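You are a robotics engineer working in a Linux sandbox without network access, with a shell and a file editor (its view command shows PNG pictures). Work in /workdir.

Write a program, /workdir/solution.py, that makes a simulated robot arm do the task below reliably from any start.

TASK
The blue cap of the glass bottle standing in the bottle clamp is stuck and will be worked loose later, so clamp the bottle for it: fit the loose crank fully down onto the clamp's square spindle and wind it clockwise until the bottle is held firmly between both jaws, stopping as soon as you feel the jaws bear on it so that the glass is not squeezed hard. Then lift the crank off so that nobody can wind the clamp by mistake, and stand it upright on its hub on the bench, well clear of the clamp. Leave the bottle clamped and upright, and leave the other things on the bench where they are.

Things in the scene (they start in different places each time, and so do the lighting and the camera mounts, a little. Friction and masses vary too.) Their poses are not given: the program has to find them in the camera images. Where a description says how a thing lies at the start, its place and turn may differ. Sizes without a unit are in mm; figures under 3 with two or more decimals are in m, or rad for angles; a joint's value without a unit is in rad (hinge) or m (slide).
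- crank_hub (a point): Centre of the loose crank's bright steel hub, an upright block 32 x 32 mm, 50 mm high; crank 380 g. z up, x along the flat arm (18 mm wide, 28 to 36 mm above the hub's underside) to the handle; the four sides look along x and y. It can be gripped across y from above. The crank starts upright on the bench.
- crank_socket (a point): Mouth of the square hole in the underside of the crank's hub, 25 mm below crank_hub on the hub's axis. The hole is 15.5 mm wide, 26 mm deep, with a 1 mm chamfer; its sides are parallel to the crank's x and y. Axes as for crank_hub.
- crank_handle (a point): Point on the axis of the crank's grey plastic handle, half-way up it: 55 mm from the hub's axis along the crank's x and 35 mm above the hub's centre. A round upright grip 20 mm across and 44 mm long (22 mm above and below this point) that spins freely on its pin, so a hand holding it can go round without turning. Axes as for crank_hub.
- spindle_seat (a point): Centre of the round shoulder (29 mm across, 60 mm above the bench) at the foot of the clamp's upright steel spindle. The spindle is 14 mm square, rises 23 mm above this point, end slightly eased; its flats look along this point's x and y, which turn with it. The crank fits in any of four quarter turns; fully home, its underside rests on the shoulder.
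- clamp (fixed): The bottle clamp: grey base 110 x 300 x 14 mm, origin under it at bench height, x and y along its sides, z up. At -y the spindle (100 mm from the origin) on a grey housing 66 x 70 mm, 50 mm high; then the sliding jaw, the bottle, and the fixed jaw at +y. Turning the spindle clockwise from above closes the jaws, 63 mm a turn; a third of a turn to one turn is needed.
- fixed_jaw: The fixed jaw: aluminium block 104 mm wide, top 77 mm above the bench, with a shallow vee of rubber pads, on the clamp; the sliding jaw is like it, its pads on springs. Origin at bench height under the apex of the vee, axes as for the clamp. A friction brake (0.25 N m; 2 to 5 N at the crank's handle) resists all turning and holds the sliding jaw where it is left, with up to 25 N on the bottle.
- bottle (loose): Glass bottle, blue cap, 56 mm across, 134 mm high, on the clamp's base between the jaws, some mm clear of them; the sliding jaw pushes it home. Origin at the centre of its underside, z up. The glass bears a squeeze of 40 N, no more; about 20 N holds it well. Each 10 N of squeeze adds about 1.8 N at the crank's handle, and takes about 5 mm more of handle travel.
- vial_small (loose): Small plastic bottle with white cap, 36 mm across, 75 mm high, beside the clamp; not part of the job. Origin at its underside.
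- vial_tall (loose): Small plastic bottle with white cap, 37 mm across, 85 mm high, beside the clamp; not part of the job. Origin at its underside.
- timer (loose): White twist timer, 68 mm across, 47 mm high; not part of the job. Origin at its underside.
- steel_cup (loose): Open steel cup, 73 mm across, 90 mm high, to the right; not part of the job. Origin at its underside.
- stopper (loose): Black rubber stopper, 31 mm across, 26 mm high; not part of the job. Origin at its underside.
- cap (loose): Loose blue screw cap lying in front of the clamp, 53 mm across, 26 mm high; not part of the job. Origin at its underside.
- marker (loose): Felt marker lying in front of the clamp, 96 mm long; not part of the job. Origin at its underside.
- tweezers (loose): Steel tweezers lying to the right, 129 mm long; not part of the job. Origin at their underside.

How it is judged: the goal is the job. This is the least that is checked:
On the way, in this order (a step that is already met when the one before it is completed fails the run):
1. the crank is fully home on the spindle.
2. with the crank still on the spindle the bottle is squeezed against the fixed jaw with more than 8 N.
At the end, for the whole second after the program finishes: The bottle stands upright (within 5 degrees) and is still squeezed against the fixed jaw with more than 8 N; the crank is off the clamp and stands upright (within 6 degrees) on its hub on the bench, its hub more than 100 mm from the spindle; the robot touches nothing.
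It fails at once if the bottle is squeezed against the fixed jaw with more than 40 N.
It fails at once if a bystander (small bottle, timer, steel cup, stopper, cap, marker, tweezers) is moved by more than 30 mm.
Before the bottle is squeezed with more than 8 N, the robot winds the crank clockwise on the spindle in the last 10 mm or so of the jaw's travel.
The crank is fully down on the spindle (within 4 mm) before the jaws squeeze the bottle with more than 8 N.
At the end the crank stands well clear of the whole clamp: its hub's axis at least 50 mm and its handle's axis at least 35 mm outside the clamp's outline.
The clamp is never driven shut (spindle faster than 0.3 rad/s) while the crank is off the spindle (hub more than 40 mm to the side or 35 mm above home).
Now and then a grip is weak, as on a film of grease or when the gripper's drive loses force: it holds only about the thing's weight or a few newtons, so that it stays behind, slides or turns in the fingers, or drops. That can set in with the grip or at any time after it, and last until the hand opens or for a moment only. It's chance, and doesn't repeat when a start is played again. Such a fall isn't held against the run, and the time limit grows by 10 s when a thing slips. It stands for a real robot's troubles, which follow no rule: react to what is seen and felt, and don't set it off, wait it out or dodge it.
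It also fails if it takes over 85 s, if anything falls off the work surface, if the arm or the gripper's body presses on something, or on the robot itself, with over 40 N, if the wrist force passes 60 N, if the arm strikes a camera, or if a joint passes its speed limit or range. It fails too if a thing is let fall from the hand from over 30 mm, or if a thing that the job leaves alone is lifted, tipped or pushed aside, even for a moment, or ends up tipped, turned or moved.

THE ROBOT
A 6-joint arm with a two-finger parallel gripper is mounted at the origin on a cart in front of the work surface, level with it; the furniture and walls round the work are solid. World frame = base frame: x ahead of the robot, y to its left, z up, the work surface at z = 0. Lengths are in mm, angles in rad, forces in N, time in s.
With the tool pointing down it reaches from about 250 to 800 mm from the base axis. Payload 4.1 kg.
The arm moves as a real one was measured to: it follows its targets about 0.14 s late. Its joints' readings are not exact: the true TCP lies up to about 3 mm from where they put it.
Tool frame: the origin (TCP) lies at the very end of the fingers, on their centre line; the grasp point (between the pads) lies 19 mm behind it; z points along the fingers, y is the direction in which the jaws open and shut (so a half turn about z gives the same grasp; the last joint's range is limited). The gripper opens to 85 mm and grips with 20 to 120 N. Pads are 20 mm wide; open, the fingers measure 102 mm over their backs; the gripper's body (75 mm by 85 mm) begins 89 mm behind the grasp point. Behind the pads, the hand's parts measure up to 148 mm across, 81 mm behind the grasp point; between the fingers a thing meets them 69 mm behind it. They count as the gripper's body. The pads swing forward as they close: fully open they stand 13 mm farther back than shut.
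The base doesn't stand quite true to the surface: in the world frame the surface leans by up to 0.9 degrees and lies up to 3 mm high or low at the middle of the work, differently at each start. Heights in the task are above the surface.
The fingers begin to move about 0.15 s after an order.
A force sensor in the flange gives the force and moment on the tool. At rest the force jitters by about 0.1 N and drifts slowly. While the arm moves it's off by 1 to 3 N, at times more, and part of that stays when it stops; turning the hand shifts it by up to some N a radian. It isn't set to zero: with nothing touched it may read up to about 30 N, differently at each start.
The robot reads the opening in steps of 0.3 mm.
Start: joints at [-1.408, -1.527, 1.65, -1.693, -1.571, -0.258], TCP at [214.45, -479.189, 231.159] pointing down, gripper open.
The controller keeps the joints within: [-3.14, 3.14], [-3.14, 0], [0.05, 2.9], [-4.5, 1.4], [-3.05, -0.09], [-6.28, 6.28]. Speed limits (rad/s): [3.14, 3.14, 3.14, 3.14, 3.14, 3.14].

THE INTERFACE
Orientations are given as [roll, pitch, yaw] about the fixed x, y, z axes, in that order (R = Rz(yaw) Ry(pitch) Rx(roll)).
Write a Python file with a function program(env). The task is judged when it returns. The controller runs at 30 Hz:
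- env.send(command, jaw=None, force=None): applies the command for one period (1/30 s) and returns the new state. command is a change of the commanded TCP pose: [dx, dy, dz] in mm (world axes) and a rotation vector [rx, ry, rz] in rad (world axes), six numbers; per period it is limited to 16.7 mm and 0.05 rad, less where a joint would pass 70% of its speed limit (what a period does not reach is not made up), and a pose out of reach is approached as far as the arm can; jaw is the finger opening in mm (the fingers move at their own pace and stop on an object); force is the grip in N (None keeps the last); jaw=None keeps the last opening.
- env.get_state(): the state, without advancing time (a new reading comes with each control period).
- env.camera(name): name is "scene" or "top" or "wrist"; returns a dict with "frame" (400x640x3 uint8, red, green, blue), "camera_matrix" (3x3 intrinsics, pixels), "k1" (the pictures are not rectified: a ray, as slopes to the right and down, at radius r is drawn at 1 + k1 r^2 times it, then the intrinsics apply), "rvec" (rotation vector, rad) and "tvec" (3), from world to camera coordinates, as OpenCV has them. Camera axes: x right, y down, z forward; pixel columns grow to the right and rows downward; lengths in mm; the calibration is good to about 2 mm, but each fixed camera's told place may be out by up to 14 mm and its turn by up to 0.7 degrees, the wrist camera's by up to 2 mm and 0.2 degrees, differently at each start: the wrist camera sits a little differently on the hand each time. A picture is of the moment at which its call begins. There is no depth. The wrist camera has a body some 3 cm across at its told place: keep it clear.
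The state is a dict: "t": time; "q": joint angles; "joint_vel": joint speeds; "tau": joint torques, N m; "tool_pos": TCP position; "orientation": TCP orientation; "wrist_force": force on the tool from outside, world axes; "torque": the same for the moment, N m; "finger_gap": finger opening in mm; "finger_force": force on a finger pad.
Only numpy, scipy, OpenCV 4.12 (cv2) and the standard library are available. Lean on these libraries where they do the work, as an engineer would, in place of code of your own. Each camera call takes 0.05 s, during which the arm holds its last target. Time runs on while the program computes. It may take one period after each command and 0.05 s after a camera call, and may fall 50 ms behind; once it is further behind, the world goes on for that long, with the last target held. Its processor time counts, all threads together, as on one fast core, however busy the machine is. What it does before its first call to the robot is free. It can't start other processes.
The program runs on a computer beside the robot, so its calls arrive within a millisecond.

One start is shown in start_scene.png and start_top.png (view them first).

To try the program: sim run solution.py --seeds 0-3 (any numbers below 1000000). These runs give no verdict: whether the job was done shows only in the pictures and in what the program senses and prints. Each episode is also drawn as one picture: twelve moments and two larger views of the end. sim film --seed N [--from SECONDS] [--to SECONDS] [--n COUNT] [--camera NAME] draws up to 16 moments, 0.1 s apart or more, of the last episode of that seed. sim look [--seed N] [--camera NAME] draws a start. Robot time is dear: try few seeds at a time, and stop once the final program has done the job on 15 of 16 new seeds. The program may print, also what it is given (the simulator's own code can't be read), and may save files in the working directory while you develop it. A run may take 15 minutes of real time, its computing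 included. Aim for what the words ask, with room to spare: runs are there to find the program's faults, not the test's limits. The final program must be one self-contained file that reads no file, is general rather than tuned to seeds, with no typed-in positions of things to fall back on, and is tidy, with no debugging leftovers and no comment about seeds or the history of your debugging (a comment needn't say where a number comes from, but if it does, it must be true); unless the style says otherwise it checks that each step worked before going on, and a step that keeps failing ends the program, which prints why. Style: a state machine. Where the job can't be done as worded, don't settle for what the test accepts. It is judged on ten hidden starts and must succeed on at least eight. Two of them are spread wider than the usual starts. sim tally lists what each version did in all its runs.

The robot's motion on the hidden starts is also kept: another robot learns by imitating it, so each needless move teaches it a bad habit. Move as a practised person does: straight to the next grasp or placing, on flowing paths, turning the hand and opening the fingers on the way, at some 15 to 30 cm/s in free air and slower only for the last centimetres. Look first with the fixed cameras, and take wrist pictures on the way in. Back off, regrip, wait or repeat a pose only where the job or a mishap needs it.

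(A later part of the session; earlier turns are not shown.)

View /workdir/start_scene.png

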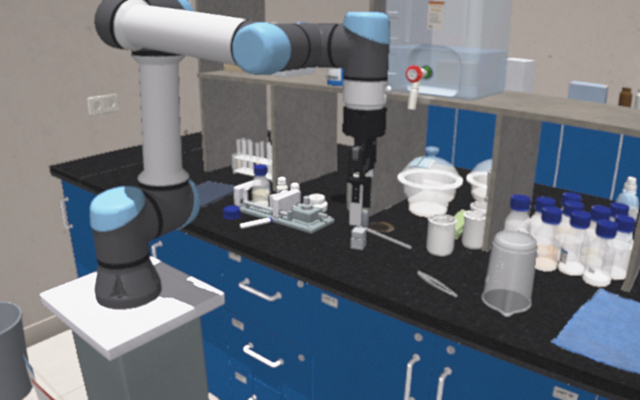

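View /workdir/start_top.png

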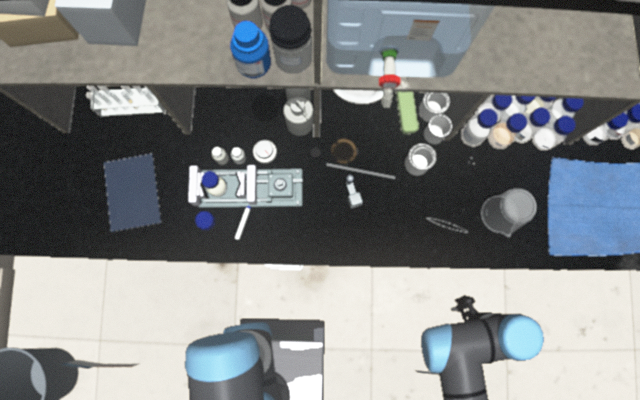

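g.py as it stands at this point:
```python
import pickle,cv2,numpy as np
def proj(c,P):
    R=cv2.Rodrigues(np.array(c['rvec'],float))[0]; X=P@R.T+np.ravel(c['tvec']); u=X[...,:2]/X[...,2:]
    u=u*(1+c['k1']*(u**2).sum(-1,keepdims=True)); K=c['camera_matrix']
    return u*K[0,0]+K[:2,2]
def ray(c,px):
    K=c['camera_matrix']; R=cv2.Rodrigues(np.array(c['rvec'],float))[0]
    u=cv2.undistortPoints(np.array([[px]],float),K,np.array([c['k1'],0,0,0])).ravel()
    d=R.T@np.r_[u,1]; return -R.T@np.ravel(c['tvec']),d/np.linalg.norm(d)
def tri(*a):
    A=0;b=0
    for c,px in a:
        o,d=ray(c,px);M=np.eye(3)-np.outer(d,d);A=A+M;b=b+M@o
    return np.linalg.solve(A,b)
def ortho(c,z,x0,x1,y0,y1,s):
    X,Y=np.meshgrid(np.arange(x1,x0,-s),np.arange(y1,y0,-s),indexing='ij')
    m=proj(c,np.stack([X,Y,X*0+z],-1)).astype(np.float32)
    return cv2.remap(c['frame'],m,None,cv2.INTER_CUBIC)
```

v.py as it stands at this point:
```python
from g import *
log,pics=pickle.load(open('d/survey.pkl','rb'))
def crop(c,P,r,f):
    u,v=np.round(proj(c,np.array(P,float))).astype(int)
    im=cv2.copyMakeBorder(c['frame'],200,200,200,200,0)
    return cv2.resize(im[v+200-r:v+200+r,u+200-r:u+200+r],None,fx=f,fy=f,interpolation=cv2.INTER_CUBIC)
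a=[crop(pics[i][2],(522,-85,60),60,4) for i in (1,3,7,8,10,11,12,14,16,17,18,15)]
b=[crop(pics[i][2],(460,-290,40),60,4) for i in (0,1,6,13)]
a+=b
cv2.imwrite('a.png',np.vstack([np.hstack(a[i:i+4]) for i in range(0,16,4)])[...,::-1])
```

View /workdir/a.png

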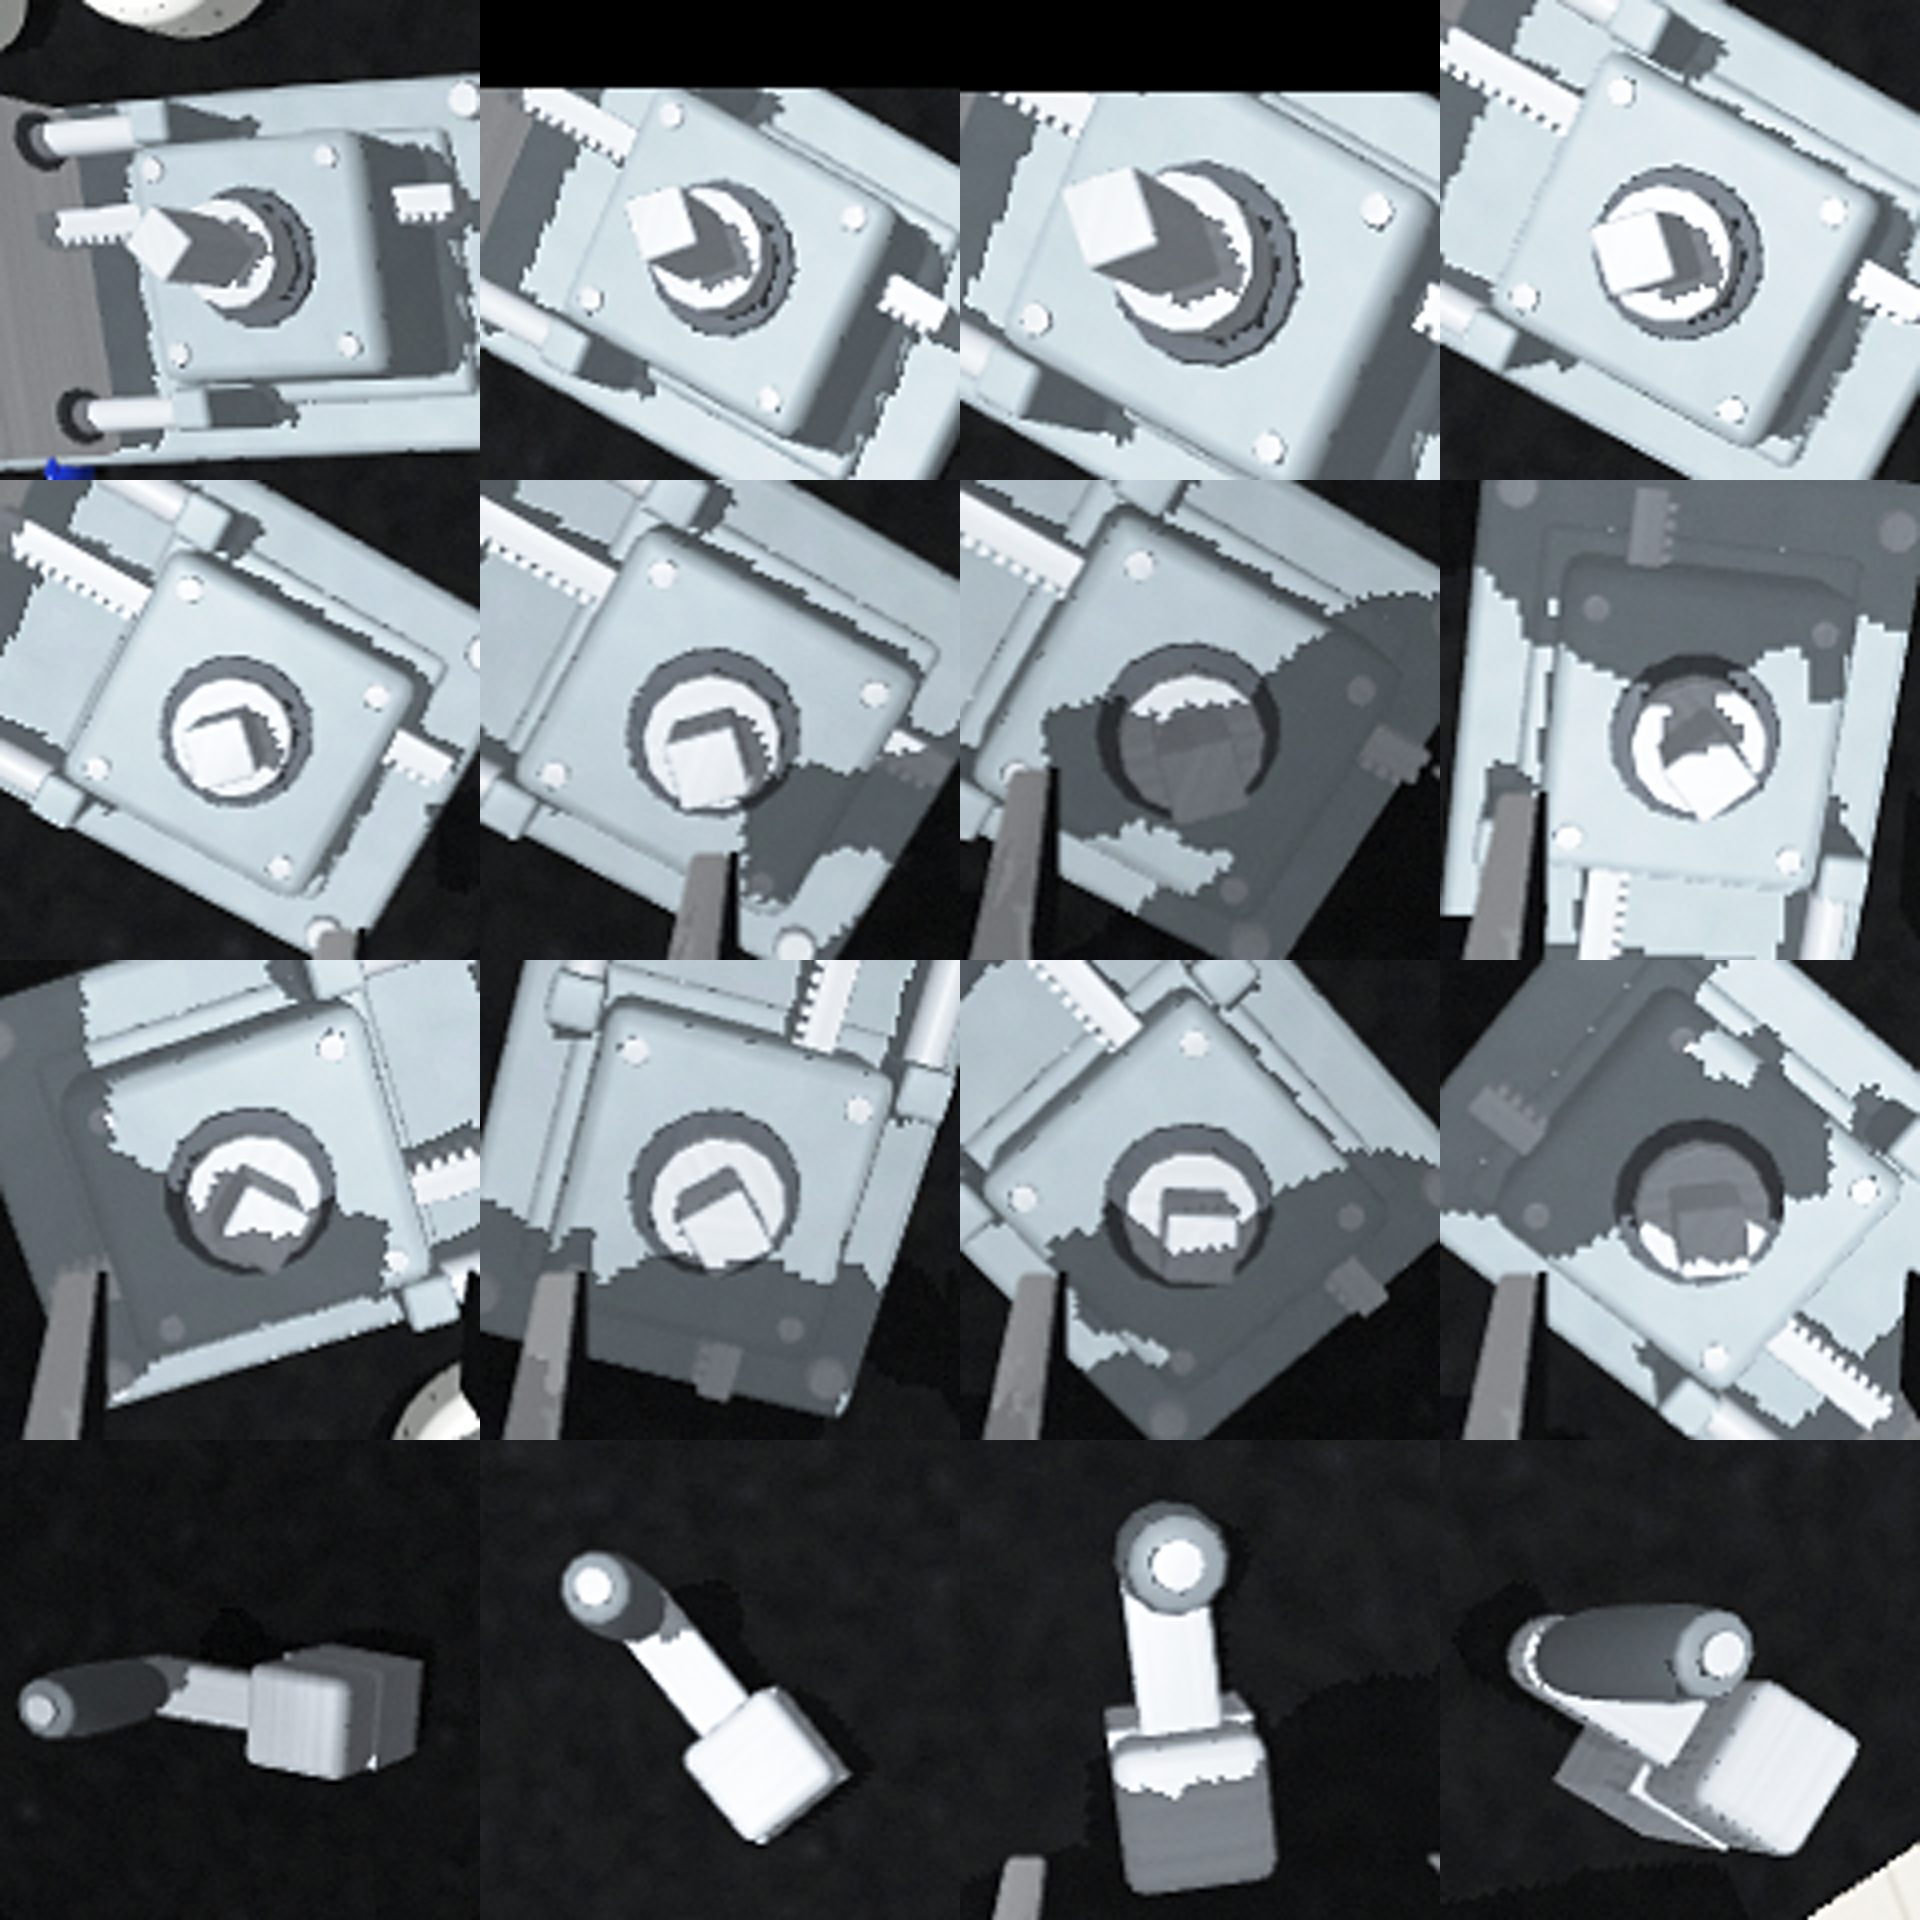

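```bash
cd /workdir; cat > v.py <<'E'
from g import *
from scipy.optimize import least_squares
log,pics=pickle.load(open('d/survey.pkl','rb'))
C=[p[2] for p in pics]
# hand-picked screw heads (crop coordinates of previous picture)
idx=(1,3,7,8,10,11,12,14,16,17,18,15)
pts={1:[(152,168),(325,156),(350,346),(179,355)],3:[(671,114),(853,217),(770,398),(591,299)],8:[(1621,91),(1832,212),(1731,410),(1524,297)],10:[(189,588),(376,696),(279,867),(97,769)]}
def topx(i,p):
    k=idx.index(i);u,v=np.round(proj(C[i],np.array((522,-85,60.)))).astype(int)
    return ((p[0]%480+.5)/4-.5+u-60,(p[1]%480+.5)/4-.5+v-60)
S=np.array([tri(*[(C[i],topx(i,pts[i][j])) for i in pts]) for j in range(4)]);print(S,S.mean(0),np.linalg.norm(S-np.roll(S,1,0),axis=1))
c0=S.mean(0); e=(S[0]-S[1]+S[3]-S[2]); yaw=np.arctan2(e[1],e[0])-np.pi/2; print(yaw)
def ort(c,z,x0,x1,y0,y1,s):
    Y,X=np.meshgrid(np.arange(y1,y0,-s),np.arange(x1,x0,-s))
    cs,sn=np.cos(yaw),np.sin(yaw)
    m=proj(c,np.stack([c0[0]+cs*X-sn*Y,c0[1]+sn*X+cs*Y,X*0+z],-1)).astype(np.float32)
    o=cv2.remap(c['frame'],m,None,cv2.INTER_CUBIC)
    for y in range(int(y0),int(y1),10): cv2.line(o,(int((y1-y)/s),0),(int((y1-y)/s),12 if y%50 else 2000),(255,0,0))
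    for x in range(int(x0),int(x1),10): cv2.line(o,(0,int((x1-x)/s)),(12 if x%50 else 2000,int((x1-x)/s)),(255,0,0))
    return o
cv2.imwrite('a.png',np.vstack([ort(C[i],z,-70,70,-70,270,.2) for i,z in((10,14),(17,77),(16,77))])[...,::-1])
E
python3 v.py
```

View /workdir/a.png

```text
[[ 547.20299268  -62.00561748   57.5560551 ]
 [ 539.79211388 -113.32491569   56.90841137]
 [ 490.33503807 -106.43636031   56.19334107]
 [ 497.38889211  -55.48218765   57.7805612 ]] [518.67975918 -84.31227028  57.10959219] [50.23992591 51.85567409 49.93962223 51.46458817]
-0.14050005353322526
```

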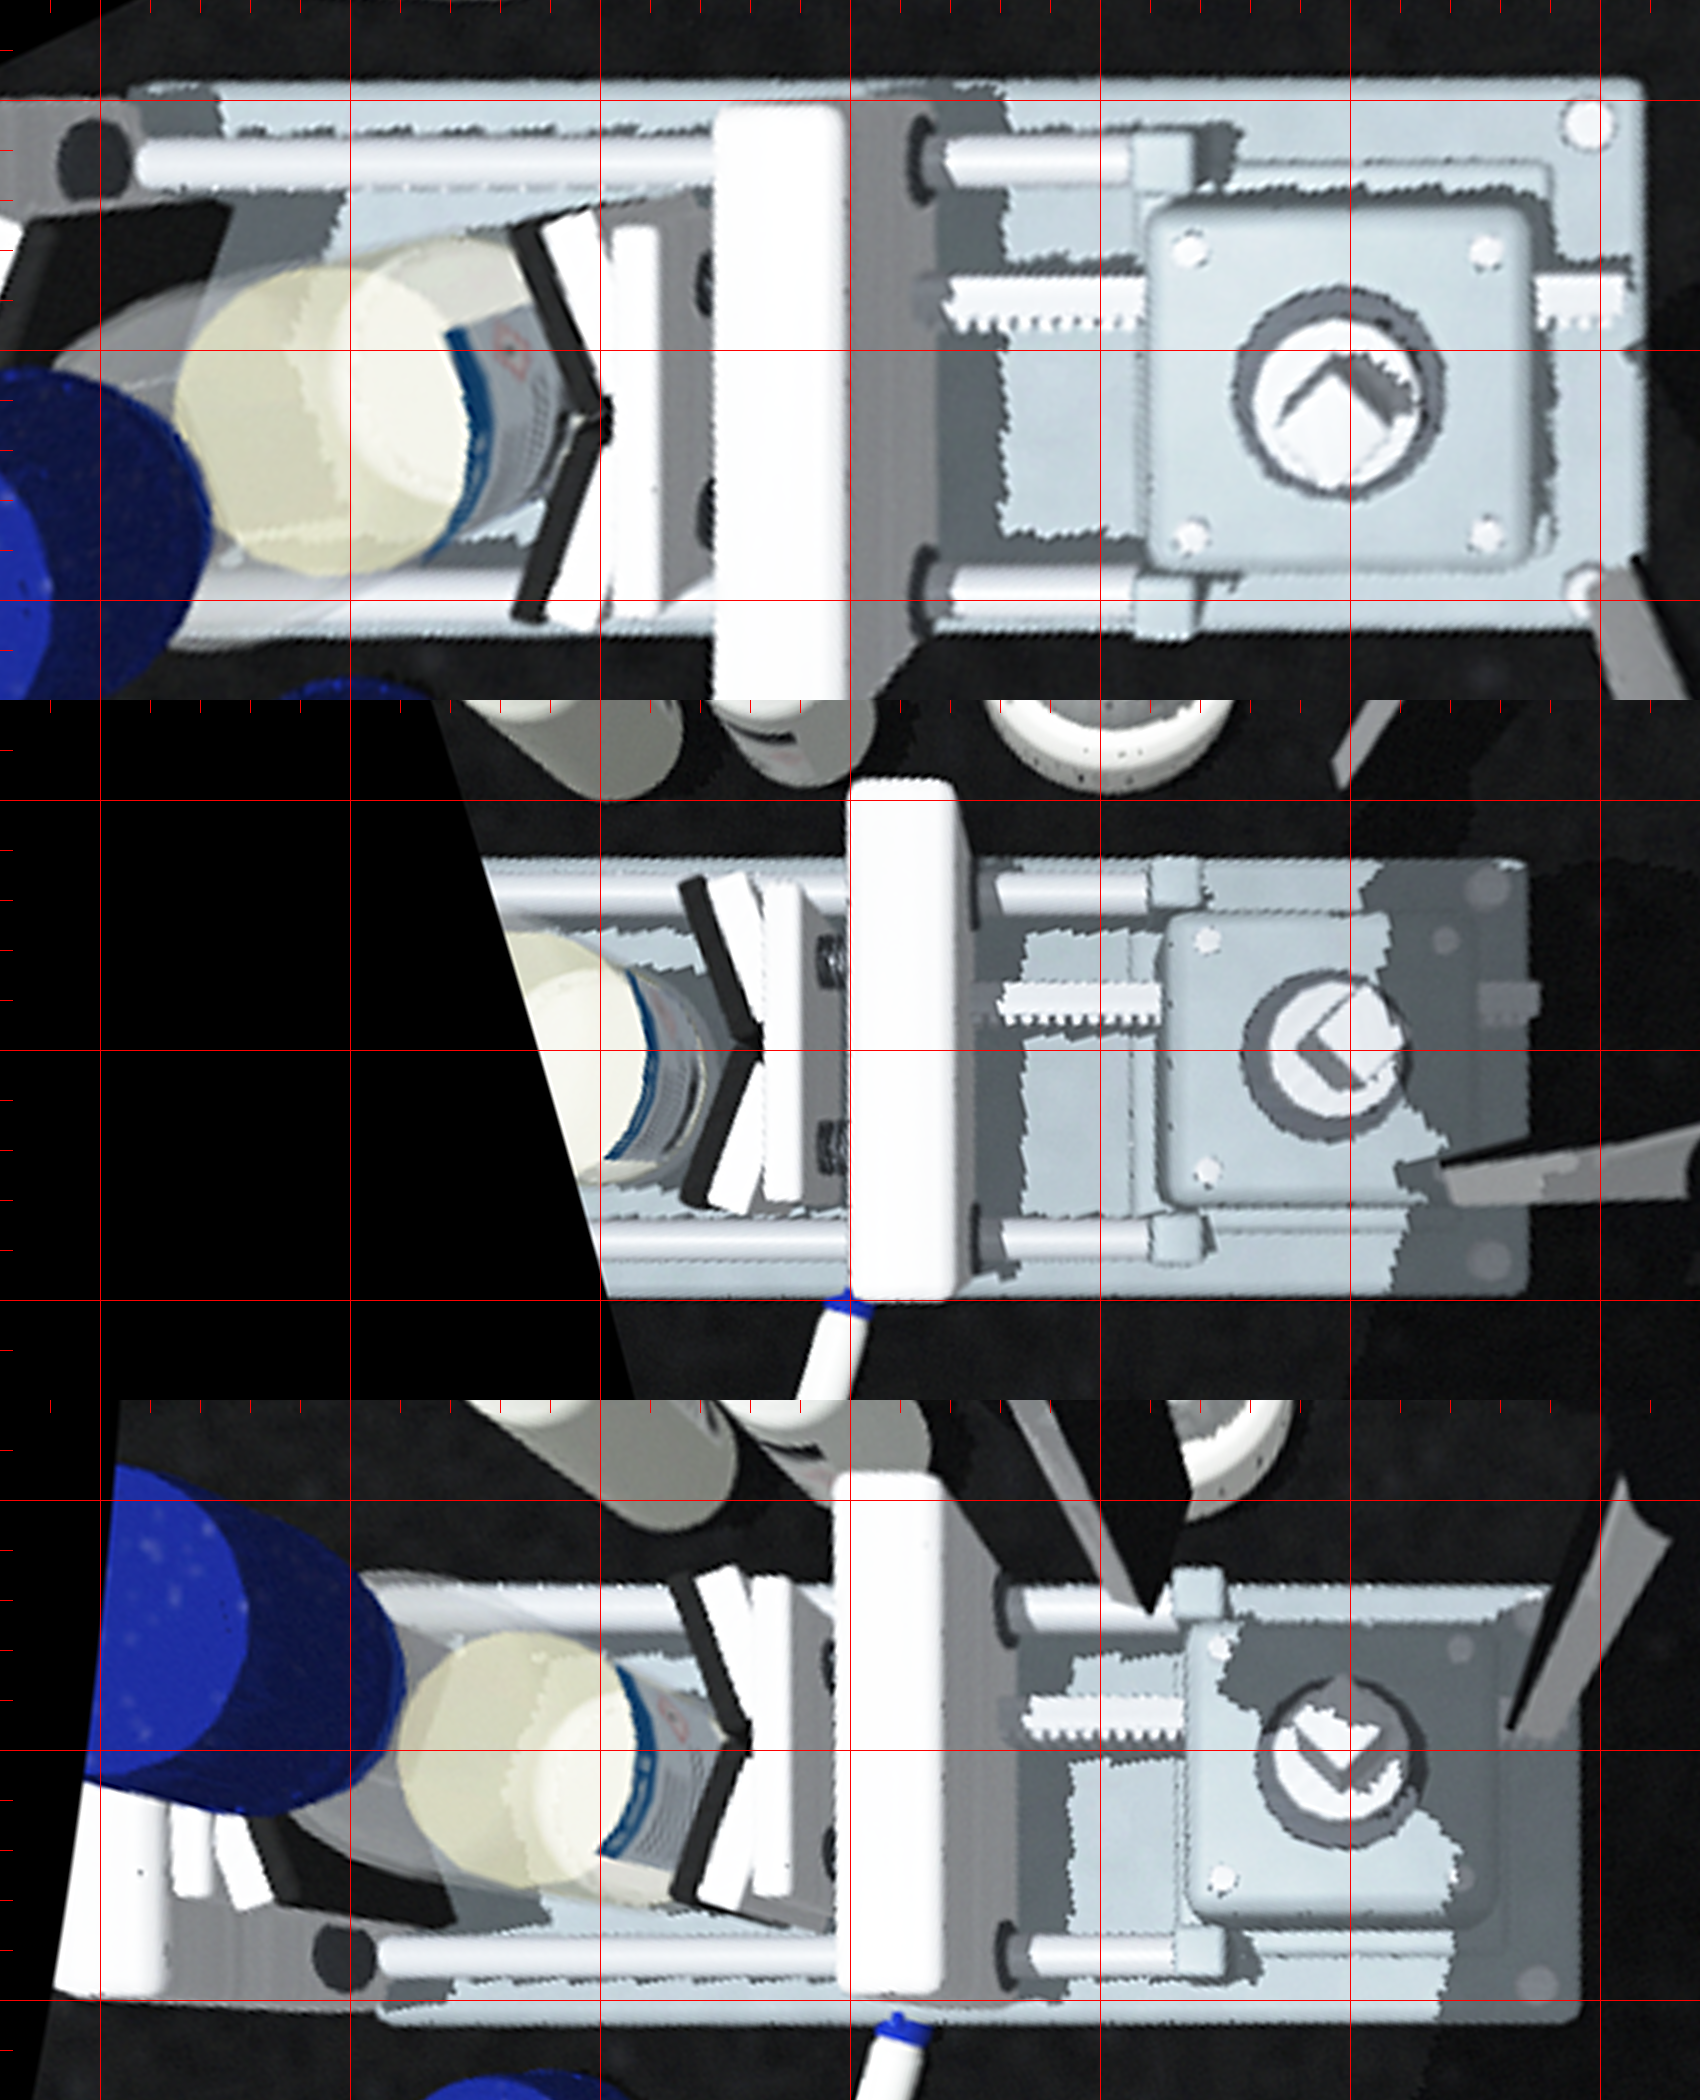

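```bash
cd /workdir; cat > vis.py <<'E'
import cv2
import numpy as np
from scipy.spatial.transform import Rotation

cv2.setNumThreads(1)


# ---------------------------------------------------------------- geometry

def wrap(angle, period=2 * np.pi):
    return (angle + period / 2) % period - period / 2


def rot(vector):
    return cv2.Rodrigues(np.asarray(vector, float))[0]


class Pose:
    """A rigid frame: position in mm and rotation matrix."""

    def __init__(self, p, R):
        self.p, self.R = np.array(p, float), R

    @staticmethod
    def upright(p, yaw):
        return Pose(p, rot([0, 0, yaw]))

    @property
    def yaw(self):
        return np.arctan2(self.R[1, 0], self.R[0, 0])

    @property
    def tilt(self):
        return np.arccos(min(1.0, abs(self.R[2, 2])))

    def __call__(self, points):
        return np.asarray(points, float) @ self.R.T + self.p

    def __mul__(self, other):
        return Pose(self(other.p), self.R @ other.R)

    def inv(self):
        return Pose(-self.R.T @ self.p, self.R.T)


def box(xs, ys, zs, radius=0.0):
    """Corner points of a box, its edges rounded off by radius."""
    signs = np.array([(i, j, k) for i in (-1, 1) for j in (-1, 1) for k in (-1, 1)])
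    spans = np.array([xs, ys, zs], float)
    corners = spans.mean(1) + signs * (np.abs(spans[:, 1] - spans[:, 0]) / 2 - radius)
    if not radius:
        return corners
    fan = signs[1:].clip(0, 1)
    fan = fan / np.linalg.norm(fan, axis=1, keepdims=True)
    return (corners[:, None] + radius * signs[:, None] * fan).reshape(-1, 3)


def lathe(x, y, profile, n=20):
    """Points of an upright round body, from its (radius, height) profile."""
    a = np.arange(n) * 2 * np.pi / n
    return np.vstack([np.c_[x + r * np.cos(a), y + r * np.sin(a), np.full(n, z)] for r, z in profile])


class View:
    """One picture with its calibration."""

    def __init__(self, shot):
        self.rgb, self.K, self.k1 = shot["frame"], np.asarray(shot["camera_matrix"]), shot["k1"]
        self.to_camera = Pose(np.ravel(shot["tvec"]), rot(shot["rvec"]))
        self.centre = self.to_camera.inv().p
        grey = cv2.cvtColor(self.rgb, cv2.COLOR_RGB2GRAY).astype(np.float32)
        self.grey = cv2.GaussianBlur(grey, (0, 0), 0.6)
        self.log = np.log(self.grey + 12)

    def slopes(self, points):
        c = self.to_camera(points)
        return c[..., :2] / np.maximum(c[..., 2:], 5.0)

    def project(self, points):
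        u = self.slopes(points)
        r2 = np.minimum((u * u).sum(-1, keepdims=True), 1.8)
        return u * (1 + self.k1 * r2) * self.K[[0, 1], [0, 1]] + self.K[:2, 2]

    def on_plane(self, pixel, z):
        u = cv2.undistortPoints(np.array([[pixel]], float), self.K, np.array([self.k1, 0, 0, 0]))
        ray = self.to_camera.R.T @ np.r_[u.ravel(), 1]
        return self.centre + ray * (z - self.centre[2]) / ray[2]

    def contains(self, pixels, margin=0):
        size = np.array(self.grey.shape[::-1])
        return ((pixels >= margin) & (pixels <= size - 1 - margin)).all(-1)

    def hull(self, points):
        """The points that make up a convex body's outline, in order."""
        return points[cv2.convexHull(self.slopes(points).astype(np.float32), returnPoints=False).ravel()]

    def covered(self, points, bodies, margin):
        """Which points are drawn within margin pixels of any of the convex bodies."""
        u = self.slopes(points)
        hit = np.zeros(len(u), bool)
        for body in bodies:
            a = self.slopes(self.hull(body))
            e = np.roll(a, -1, 0) - a
            n = np.c_[e[:, 1], -e[:, 0]] / (np.linalg.norm(e, axis=1, keepdims=True) + 1e-12)
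            hit |= (u @ n.T - (a * n).sum(1)).max(1) < margin / self.K[0, 0]
        return hit

    def outline(self, body, spacing):
        """Evenly spaced points on a convex body's outline, and the outward normals in the picture."""
        a = self.hull(body)
        e = np.roll(a, -1, 0) - a
        ends = np.r_[0, np.cumsum(np.linalg.norm(self.slopes(a + e) - self.slopes(a), axis=1))] * self.K[0, 0]
        s = (np.arange(max(6, int(ends[-1] / spacing))) + 0.5)
        s *= ends[-1] / len(s)
        i = np.searchsorted(ends, s) - 1
        points = a[i] + e[i] * ((s - ends[i]) / (ends[i + 1] - ends[i]))[:, None]
        return points, self.normals(points, e[i])

    def normals(self, points, tangents):
        t = self.project(points + 0.01 * tangents) - self.project(points)
        return np.c_[t[:, 1], -t[:, 0]] / (np.linalg.norm(t, axis=1, keepdims=True) + 1e-12)


def sample(image, pixels):
    return cv2.remap(image, pixels.astype(np.float32), None, cv2.INTER_LINEAR, borderMode=cv2.BORDER_REPLICATE)


def find_edges(view, points, normals, signs, reach):
    """Distance along each normal to the nearest clear step in brightness, and that step's weight."""
    s = np.arange(-reach - 1.5, reach + 1.6, 0.5)
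    line = sample(view.grey, view.project(points)[:, None] + normals[:, None] * s[:, None])
    step = (line[:, :-2] - line[:, 2:]) * signs[:, None]
    contrast = step / (line[:, :-2] + line[:, 2:] + 16) * 2
    s = s[1:-1]
    peak = (step[:, 1:-1] >= step[:, :-2]) & (step[:, 1:-1] > step[:, 2:])
    merit = peak * np.minimum(contrast[:, 1:-1], 0.5) * np.exp(-0.5 * (s[1:-1] / reach) ** 2)
    row, k = np.arange(len(points)), merit.argmax(1) + 1
    a, b, c = step[row, k - 1], step[row, k], step[row, k + 1]
    offset = s[k] + 0.25 * np.clip((a - c) / np.minimum(a - 2 * b + c, -1e-6), -1, 1)
    return offset, np.clip((merit.max(1) - 0.03) / 0.08, 0, 1)


def fit(view, edges, start, spread, hidden=(), reaches=(6, 4, 3, 2, 2)):
    """Move a pose until the model's edges lie on the picture's.

    spread: how far the pose may be from start, along and about the world's axes.
    Returns the pose and the share of the unhidden edge points that were found.
    """
    pose, moved, share = start, np.zeros(6), 0.0
    stiffness = np.diag(1 / np.square(spread))
    for reach in reaches:
        points, normals, signs = edges(view, pose)
        seen = view.contains(view.project(points), 4) & ~view.covered(points, hidden, 2.5)
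        if seen.sum() < 20:
            return start, 0.0
        points, normals, signs = points[seen], normals[seen], signs[seen]
        offset, weight = find_edges(view, points, normals, signs, reach)
        pixels = view.project(points)
        J = np.stack([((view.project(points + d) - pixels) * normals).sum(1) for d in np.eye(3)], 1)
        J = np.c_[J, np.cross(points - pose.p, J)]
        d = np.zeros(6)
        for scale in (reach / 2, reach / 3, reach / 4):
            w = weight / (1 + ((offset - J @ d) / scale) ** 2) ** 2
            d = np.linalg.solve(J.T @ (J * w[:, None]) + stiffness, J.T @ (w * offset) - stiffness @ moved)
        moved += d
        pose = Pose(pose.p + d[:3], rot(d[3:]) @ pose.R)
        share = np.mean((weight > 0.5) & (np.abs(offset - J @ d) < 1.0))
    return pose, share
E
cat > cal.py <<'E'
from vis import *
import pickle
from scipy.optimize import least_squares
log,pics=pickle.load(open('d/survey.pkl','rb'))
V=[View(p[2]) for p in pics]
def tool(s): return Pose(s['tool_pos'],Rotation.from_euler('xyz',s['orientation']).as_matrix())
T=[tool(p[1]) for p in pics]
for v,t in zip(V,T): print(np.round(t.inv()(v.centre),2))
def hand(t,g):
    o=[box((-38,38),(-43,43),(-150,-95))]
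    for s in(-1,1): o+=[box((-11,11),(s*g/2,s*(g/2+9)),(-50,0)),box((-19,19),(s*(g/2-3),s*75),(-110,-48))]
    return [t(b) for b in o]
# clamp origin: seat. dims
def bodies(d):
    ye,hw,rr,rz,sr,sx,sy,sz,zb=d
    return [(box((-hw,hw),(ye,240),(-60,zb),2),1,5),(lathe(0,0,[(rr,-10),(rr,rz)],32),-1,2.5),(lathe(0,0,[(sr,0)],32),1,2.5)]+[(lathe(i*sx,j*sy,[(2.8,sz)],12),1,2.5) for i in(-1,1) for j in(-1,1)]
def mk(d):
  def edges(v,pose):
    o=[]
    for k,(b,sg,sp) in enumerate(bodies(d)):
        p,n=v.outline(pose(b),sp)
        if k==0: m=(pose.inv()(p)[:,1]<150)&~v.covered(p,[pose(box((-52,52),(75,125),(-46,17))),pose(box((-33,33),(-35,35),(-46,-10)))],2)
        elif k<3: m=~v.covered(p,[pose(lathe(0,0,[(9,0),(9,23)]))],1)
        else: m=np.ones(len(p),bool)
        o.append((p[m],n[m],np.full(m.sum(),sg),np.full(m.sum(),k)))
    edges.k=np.concatenate([x[3] for x in o])
    return [np.concatenate([x[i] for x in o]) for i in range(3)]
  return edges
d=np.array([-59,55,18.5,-7,14.5,25,26,-8,-46.])
idx=[1,2,3,4,5,7,8,9,10,11,12,13,14,15,16,17,18]
x=np.r_[518.7,-84.3,62,0,0,-.14,0,0,0,0,0,0,d,0]
def pose_of(x): return Pose(x[:3],rot([x[3],x[4],0])@rot([0,0,x[5]]))
import copy
def corr(i,x):
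    v=copy.copy(V[i]); t=T[i]
    cam=t.inv()*V[i].to_camera.inv(); cam=Pose(cam.p+x[6:9],rot(x[9:12])@cam.R)
    v.to_camera=(t*cam).inv(); v.K=v.K.copy(); v.K[0,0]*=1+x[21]; v.K[1,1]*=1+x[21]; return v
for it,reach in enumerate((6,5,4,3,2,2,2)):
    obs=[]
    for i in idx:
        v=corr(i,x); e=mk(x[12:21]); p,n,s=e(v,pose_of(x)); k=e.k
        m=v.contains(v.project(p),4)&~v.covered(p,hand(T[i],56),2.5); p,n,s,k=p[m],n[m],s[m],k[m]
        o,w=find_edges(v,p,n,s,reach); px=v.project(p)+n*o[:,None]; m=w>.5
        obs.append((i,px[m],k[m]))
    def res(x):
        r=[];B=bodies(x[12:21]);P=pose_of(x)
        for i,px,k in obs:
            v=corr(i,x); u=cv2.undistortPoints(px[:,None],v.K,np.array([v.k1,0,0,0]))[:,0]
            for j,(b,_,_) in enumerate(B):
                a=v.slopes(v.hull(P(b))); e=np.roll(a,-1,0)-a; n=np.c_[e[:,1],-e[:,0]]/np.linalg.norm(e,axis=1,keepdims=True)
                r.append((u[k==j]@n.T-(a*n).sum(1)).max(1)*309)
        return np.r_[np.concatenate(r),x[6:9]/2,x[9:12]/.003,(x[20]+46)*10]
    r=least_squares(res,x,loss='cauchy',f_scale=reach/5,x_scale='jac',max_nfev=8); x=r.x
    print(np.round(x,3).tolist(),np.median(abs(r.fun)))
for i in idx:
    p,sh=fit(V[i],mk(x[12:21]),Pose.upright(x[:3],x[5]),[10,10,5,.008,.008,.1],hand(T[i],56))
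    print(i,np.round(p.p,2),round(p.yaw,4),np.round(p.R[:2,2],4),round(sh,2), np.round(p.p+T[i].R@x[6:9],2))
ims=[]
for i in (1,8,11,14):
    v=corr(i,x); im=cv2.resize(v.rgb,None,fx=1.5,fy=1.5); p,n,s=mk(x[12:21])(v,pose_of(x))
    for q in v.project(p): cv2.circle(im,tuple(((q+.5)*1.5-.5).round().astype(int).tolist()),1,(255,0,0),-1)
    for b in hand(T[i],56): cv2.polylines(im,[(v.project(v.hull(b))*1.5).astype(np.int32)],1,(0,255,0))
    ims.append(im)
cv2.imwrite('a.png',np.vstack([np.hstack(ims[:2]),np.hstack(ims[2:])])[...,::-1])
E
python3 cal.py
```

View /workdir/a.png

```text
[  64.72  -21.52 -188.93]
[  64.72  -21.52 -188.94]
[  64.72  -21.52 -188.93]
[  64.72  -21.53 -188.93]
[  64.72  -21.52 -188.94]
[  64.72  -21.52 -188.94]
[  64.72  -21.52 -188.94]
[  64.72  -21.53 -188.94]
[  64.72  -21.52 -188.93]
[  64.72  -21.52 -188.93]
[  64.72  -21.53 -188.94]
[  64.72  -21.52 -188.93]
[  64.72  -21.52 -188.93]
[  64.72  -21.52 -188.94]
[  64.72  -21.52 -188.93]
[  64.72  -21.53 -188.93]
[  64.72  -21.53 -188.94]
[  64.72  -21.53 -188.93]
[  64.72  -21.52 -188.93]
[519.562, -82.684, 63.786, 0.012, -0.003, -0.133, 2.537, -1.38, -0.399, -0.002, -0.001, -0.004, -59.446, 54.481, 18.855, -8.743, 14.193, 25.294, 26.006, -8.404, -45.187, 0.004] 0.16834506568583507
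[519.58, -82.643, 63.127, 0.012, -0.003, -0.133, 2.614, -1.362, -0.004, -0.001, -0.001, -0.005, -59.561, 54.559, 18.886, -8.915, 14.18, 25.105, 26.034, -8.221, -46.027, 0.006] 0.14714656121843522
[519.583, -82.624, 63.162, 0.011, -0.003, -0.133, 2.676, -1.384, -0.012, -0.001, -0.001, -0.005, -59.55, 54.567, 18.877, -8.74, 14.173, 25.044, 26.014, -8.285, -46.005, 0.006] 0.1382078441843535
[519.583, -82.619, 63.294, 0.011, -0.003, -0.133, 2.708, -1.422, -0.01, -0.002, -0.001, -0.005, -59.539, 54.571, 18.877, -8.722, 14.172, 25.03, 26.002, -8.287, -46.005, 0.005] 0.13427879384858216
[519.583, -82.603, 63.469, 0.01, -0.003, -0.133, 2.766, -1.528, -0.006, -0.002, -0.002, -0.005, -59.494, 54.585, 18.878, -8.694, 14.174, 25.035, 26.012, -8.301, -46.004, 0.004] 0.13248805728985782
[519.585, -82.611, 63.421, 0.01, -0.003, -0.133, 2.764, -1.477, -0.007, -0.002, -0.002, -0.005, -59.5, 54.578, 18.881, -8.732, 14.172, 25.042, 26.006, -8.304, -46.005, 0.005] 0.1306249259730652
[519.585, -82.609, 63.442, 0.01, -0.003, -0.133, 2.775, -1.502, -0.007, -0.002, -0.002, -0.005, -59.505, 54.581, 18.882, -8.71, 14.172, 25.044, 26.006, -8.285, -46.003, 0.004] 0.13295910692525126
1 [519.1  -82.98  64.91] -0.1375 [-0.0023 -0.0056] 0.88 [522.07 -81.92  64.92]
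2 [519.08 -83.89  64.34] -0.1347 [-0.0013 -0.005 ] 0.88 [521.16 -81.51  64.34]
3 [519.1  -83.84  64.23] -0.1354 [-0.0018 -0.0048] 0.89 [521.12 -81.41  64.23]
4 [518.96 -83.96  64.36] -0.1351 [-0.001  -0.0046] 0.92 [520.98 -81.53  64.37]
5 [518.84 -83.55  63.51] -0.1359 [ 0.0004 -0.0038] 0.92 [520.86 -81.12  63.51]
7 [518.76 -84.19  64.51] -0.1357 [-0.0011 -0.0061] 0.93 [520.78 -81.77  64.52]
8 [518.39 -84.17  64.72] -0.1376 [-0.0042 -0.0088] 0.93 [520.41 -81.74  64.73]
9 [518.19 -83.92  64.77] -0.1377 [-0.003  -0.0063] 0.9 [520.21 -81.49  64.78]
10 [518.21 -83.91  64.65] -0.1381 [-0.0022 -0.0061] 0.92 [520.23 -81.48  64.66]
11 [518.05 -84.06  64.67] -0.1382 [-0.0027 -0.0064] 0.94 [520.07 -81.64  64.67]
12 [517.82 -84.04  64.57] -0.1383 [-0.0029 -0.0047] 0.98 [519.84 -81.62  64.57]
13 [517.16 -81.72  63.35] -0.1366 [-0.0025 -0.0029] 0.85 [520.3  -82.03  63.35]
14 [518.99 -80.28  64.66] -0.1356 [-0.0029 -0.0023] 0.93 [520.43 -83.08  64.67]
15 [521.2  -80.71  64.05] -0.1386 [ 0.0011 -0.0008] 0.87 [519.62 -83.43  64.06]
16 [522.02 -82.77  63.61] -0.1389 [-0.    -0.002] 0.92 [518.87 -82.91  63.61]
17 [520.51 -84.5   65.04] -0.1392 [ 0.0011 -0.0016] 0.93 [518.69 -81.92  65.05]
18 [518.35 -84.37  64.79] -0.1377 [-0.0016 -0.0027] 0.94 [519.54 -81.45  64.8 ]
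```

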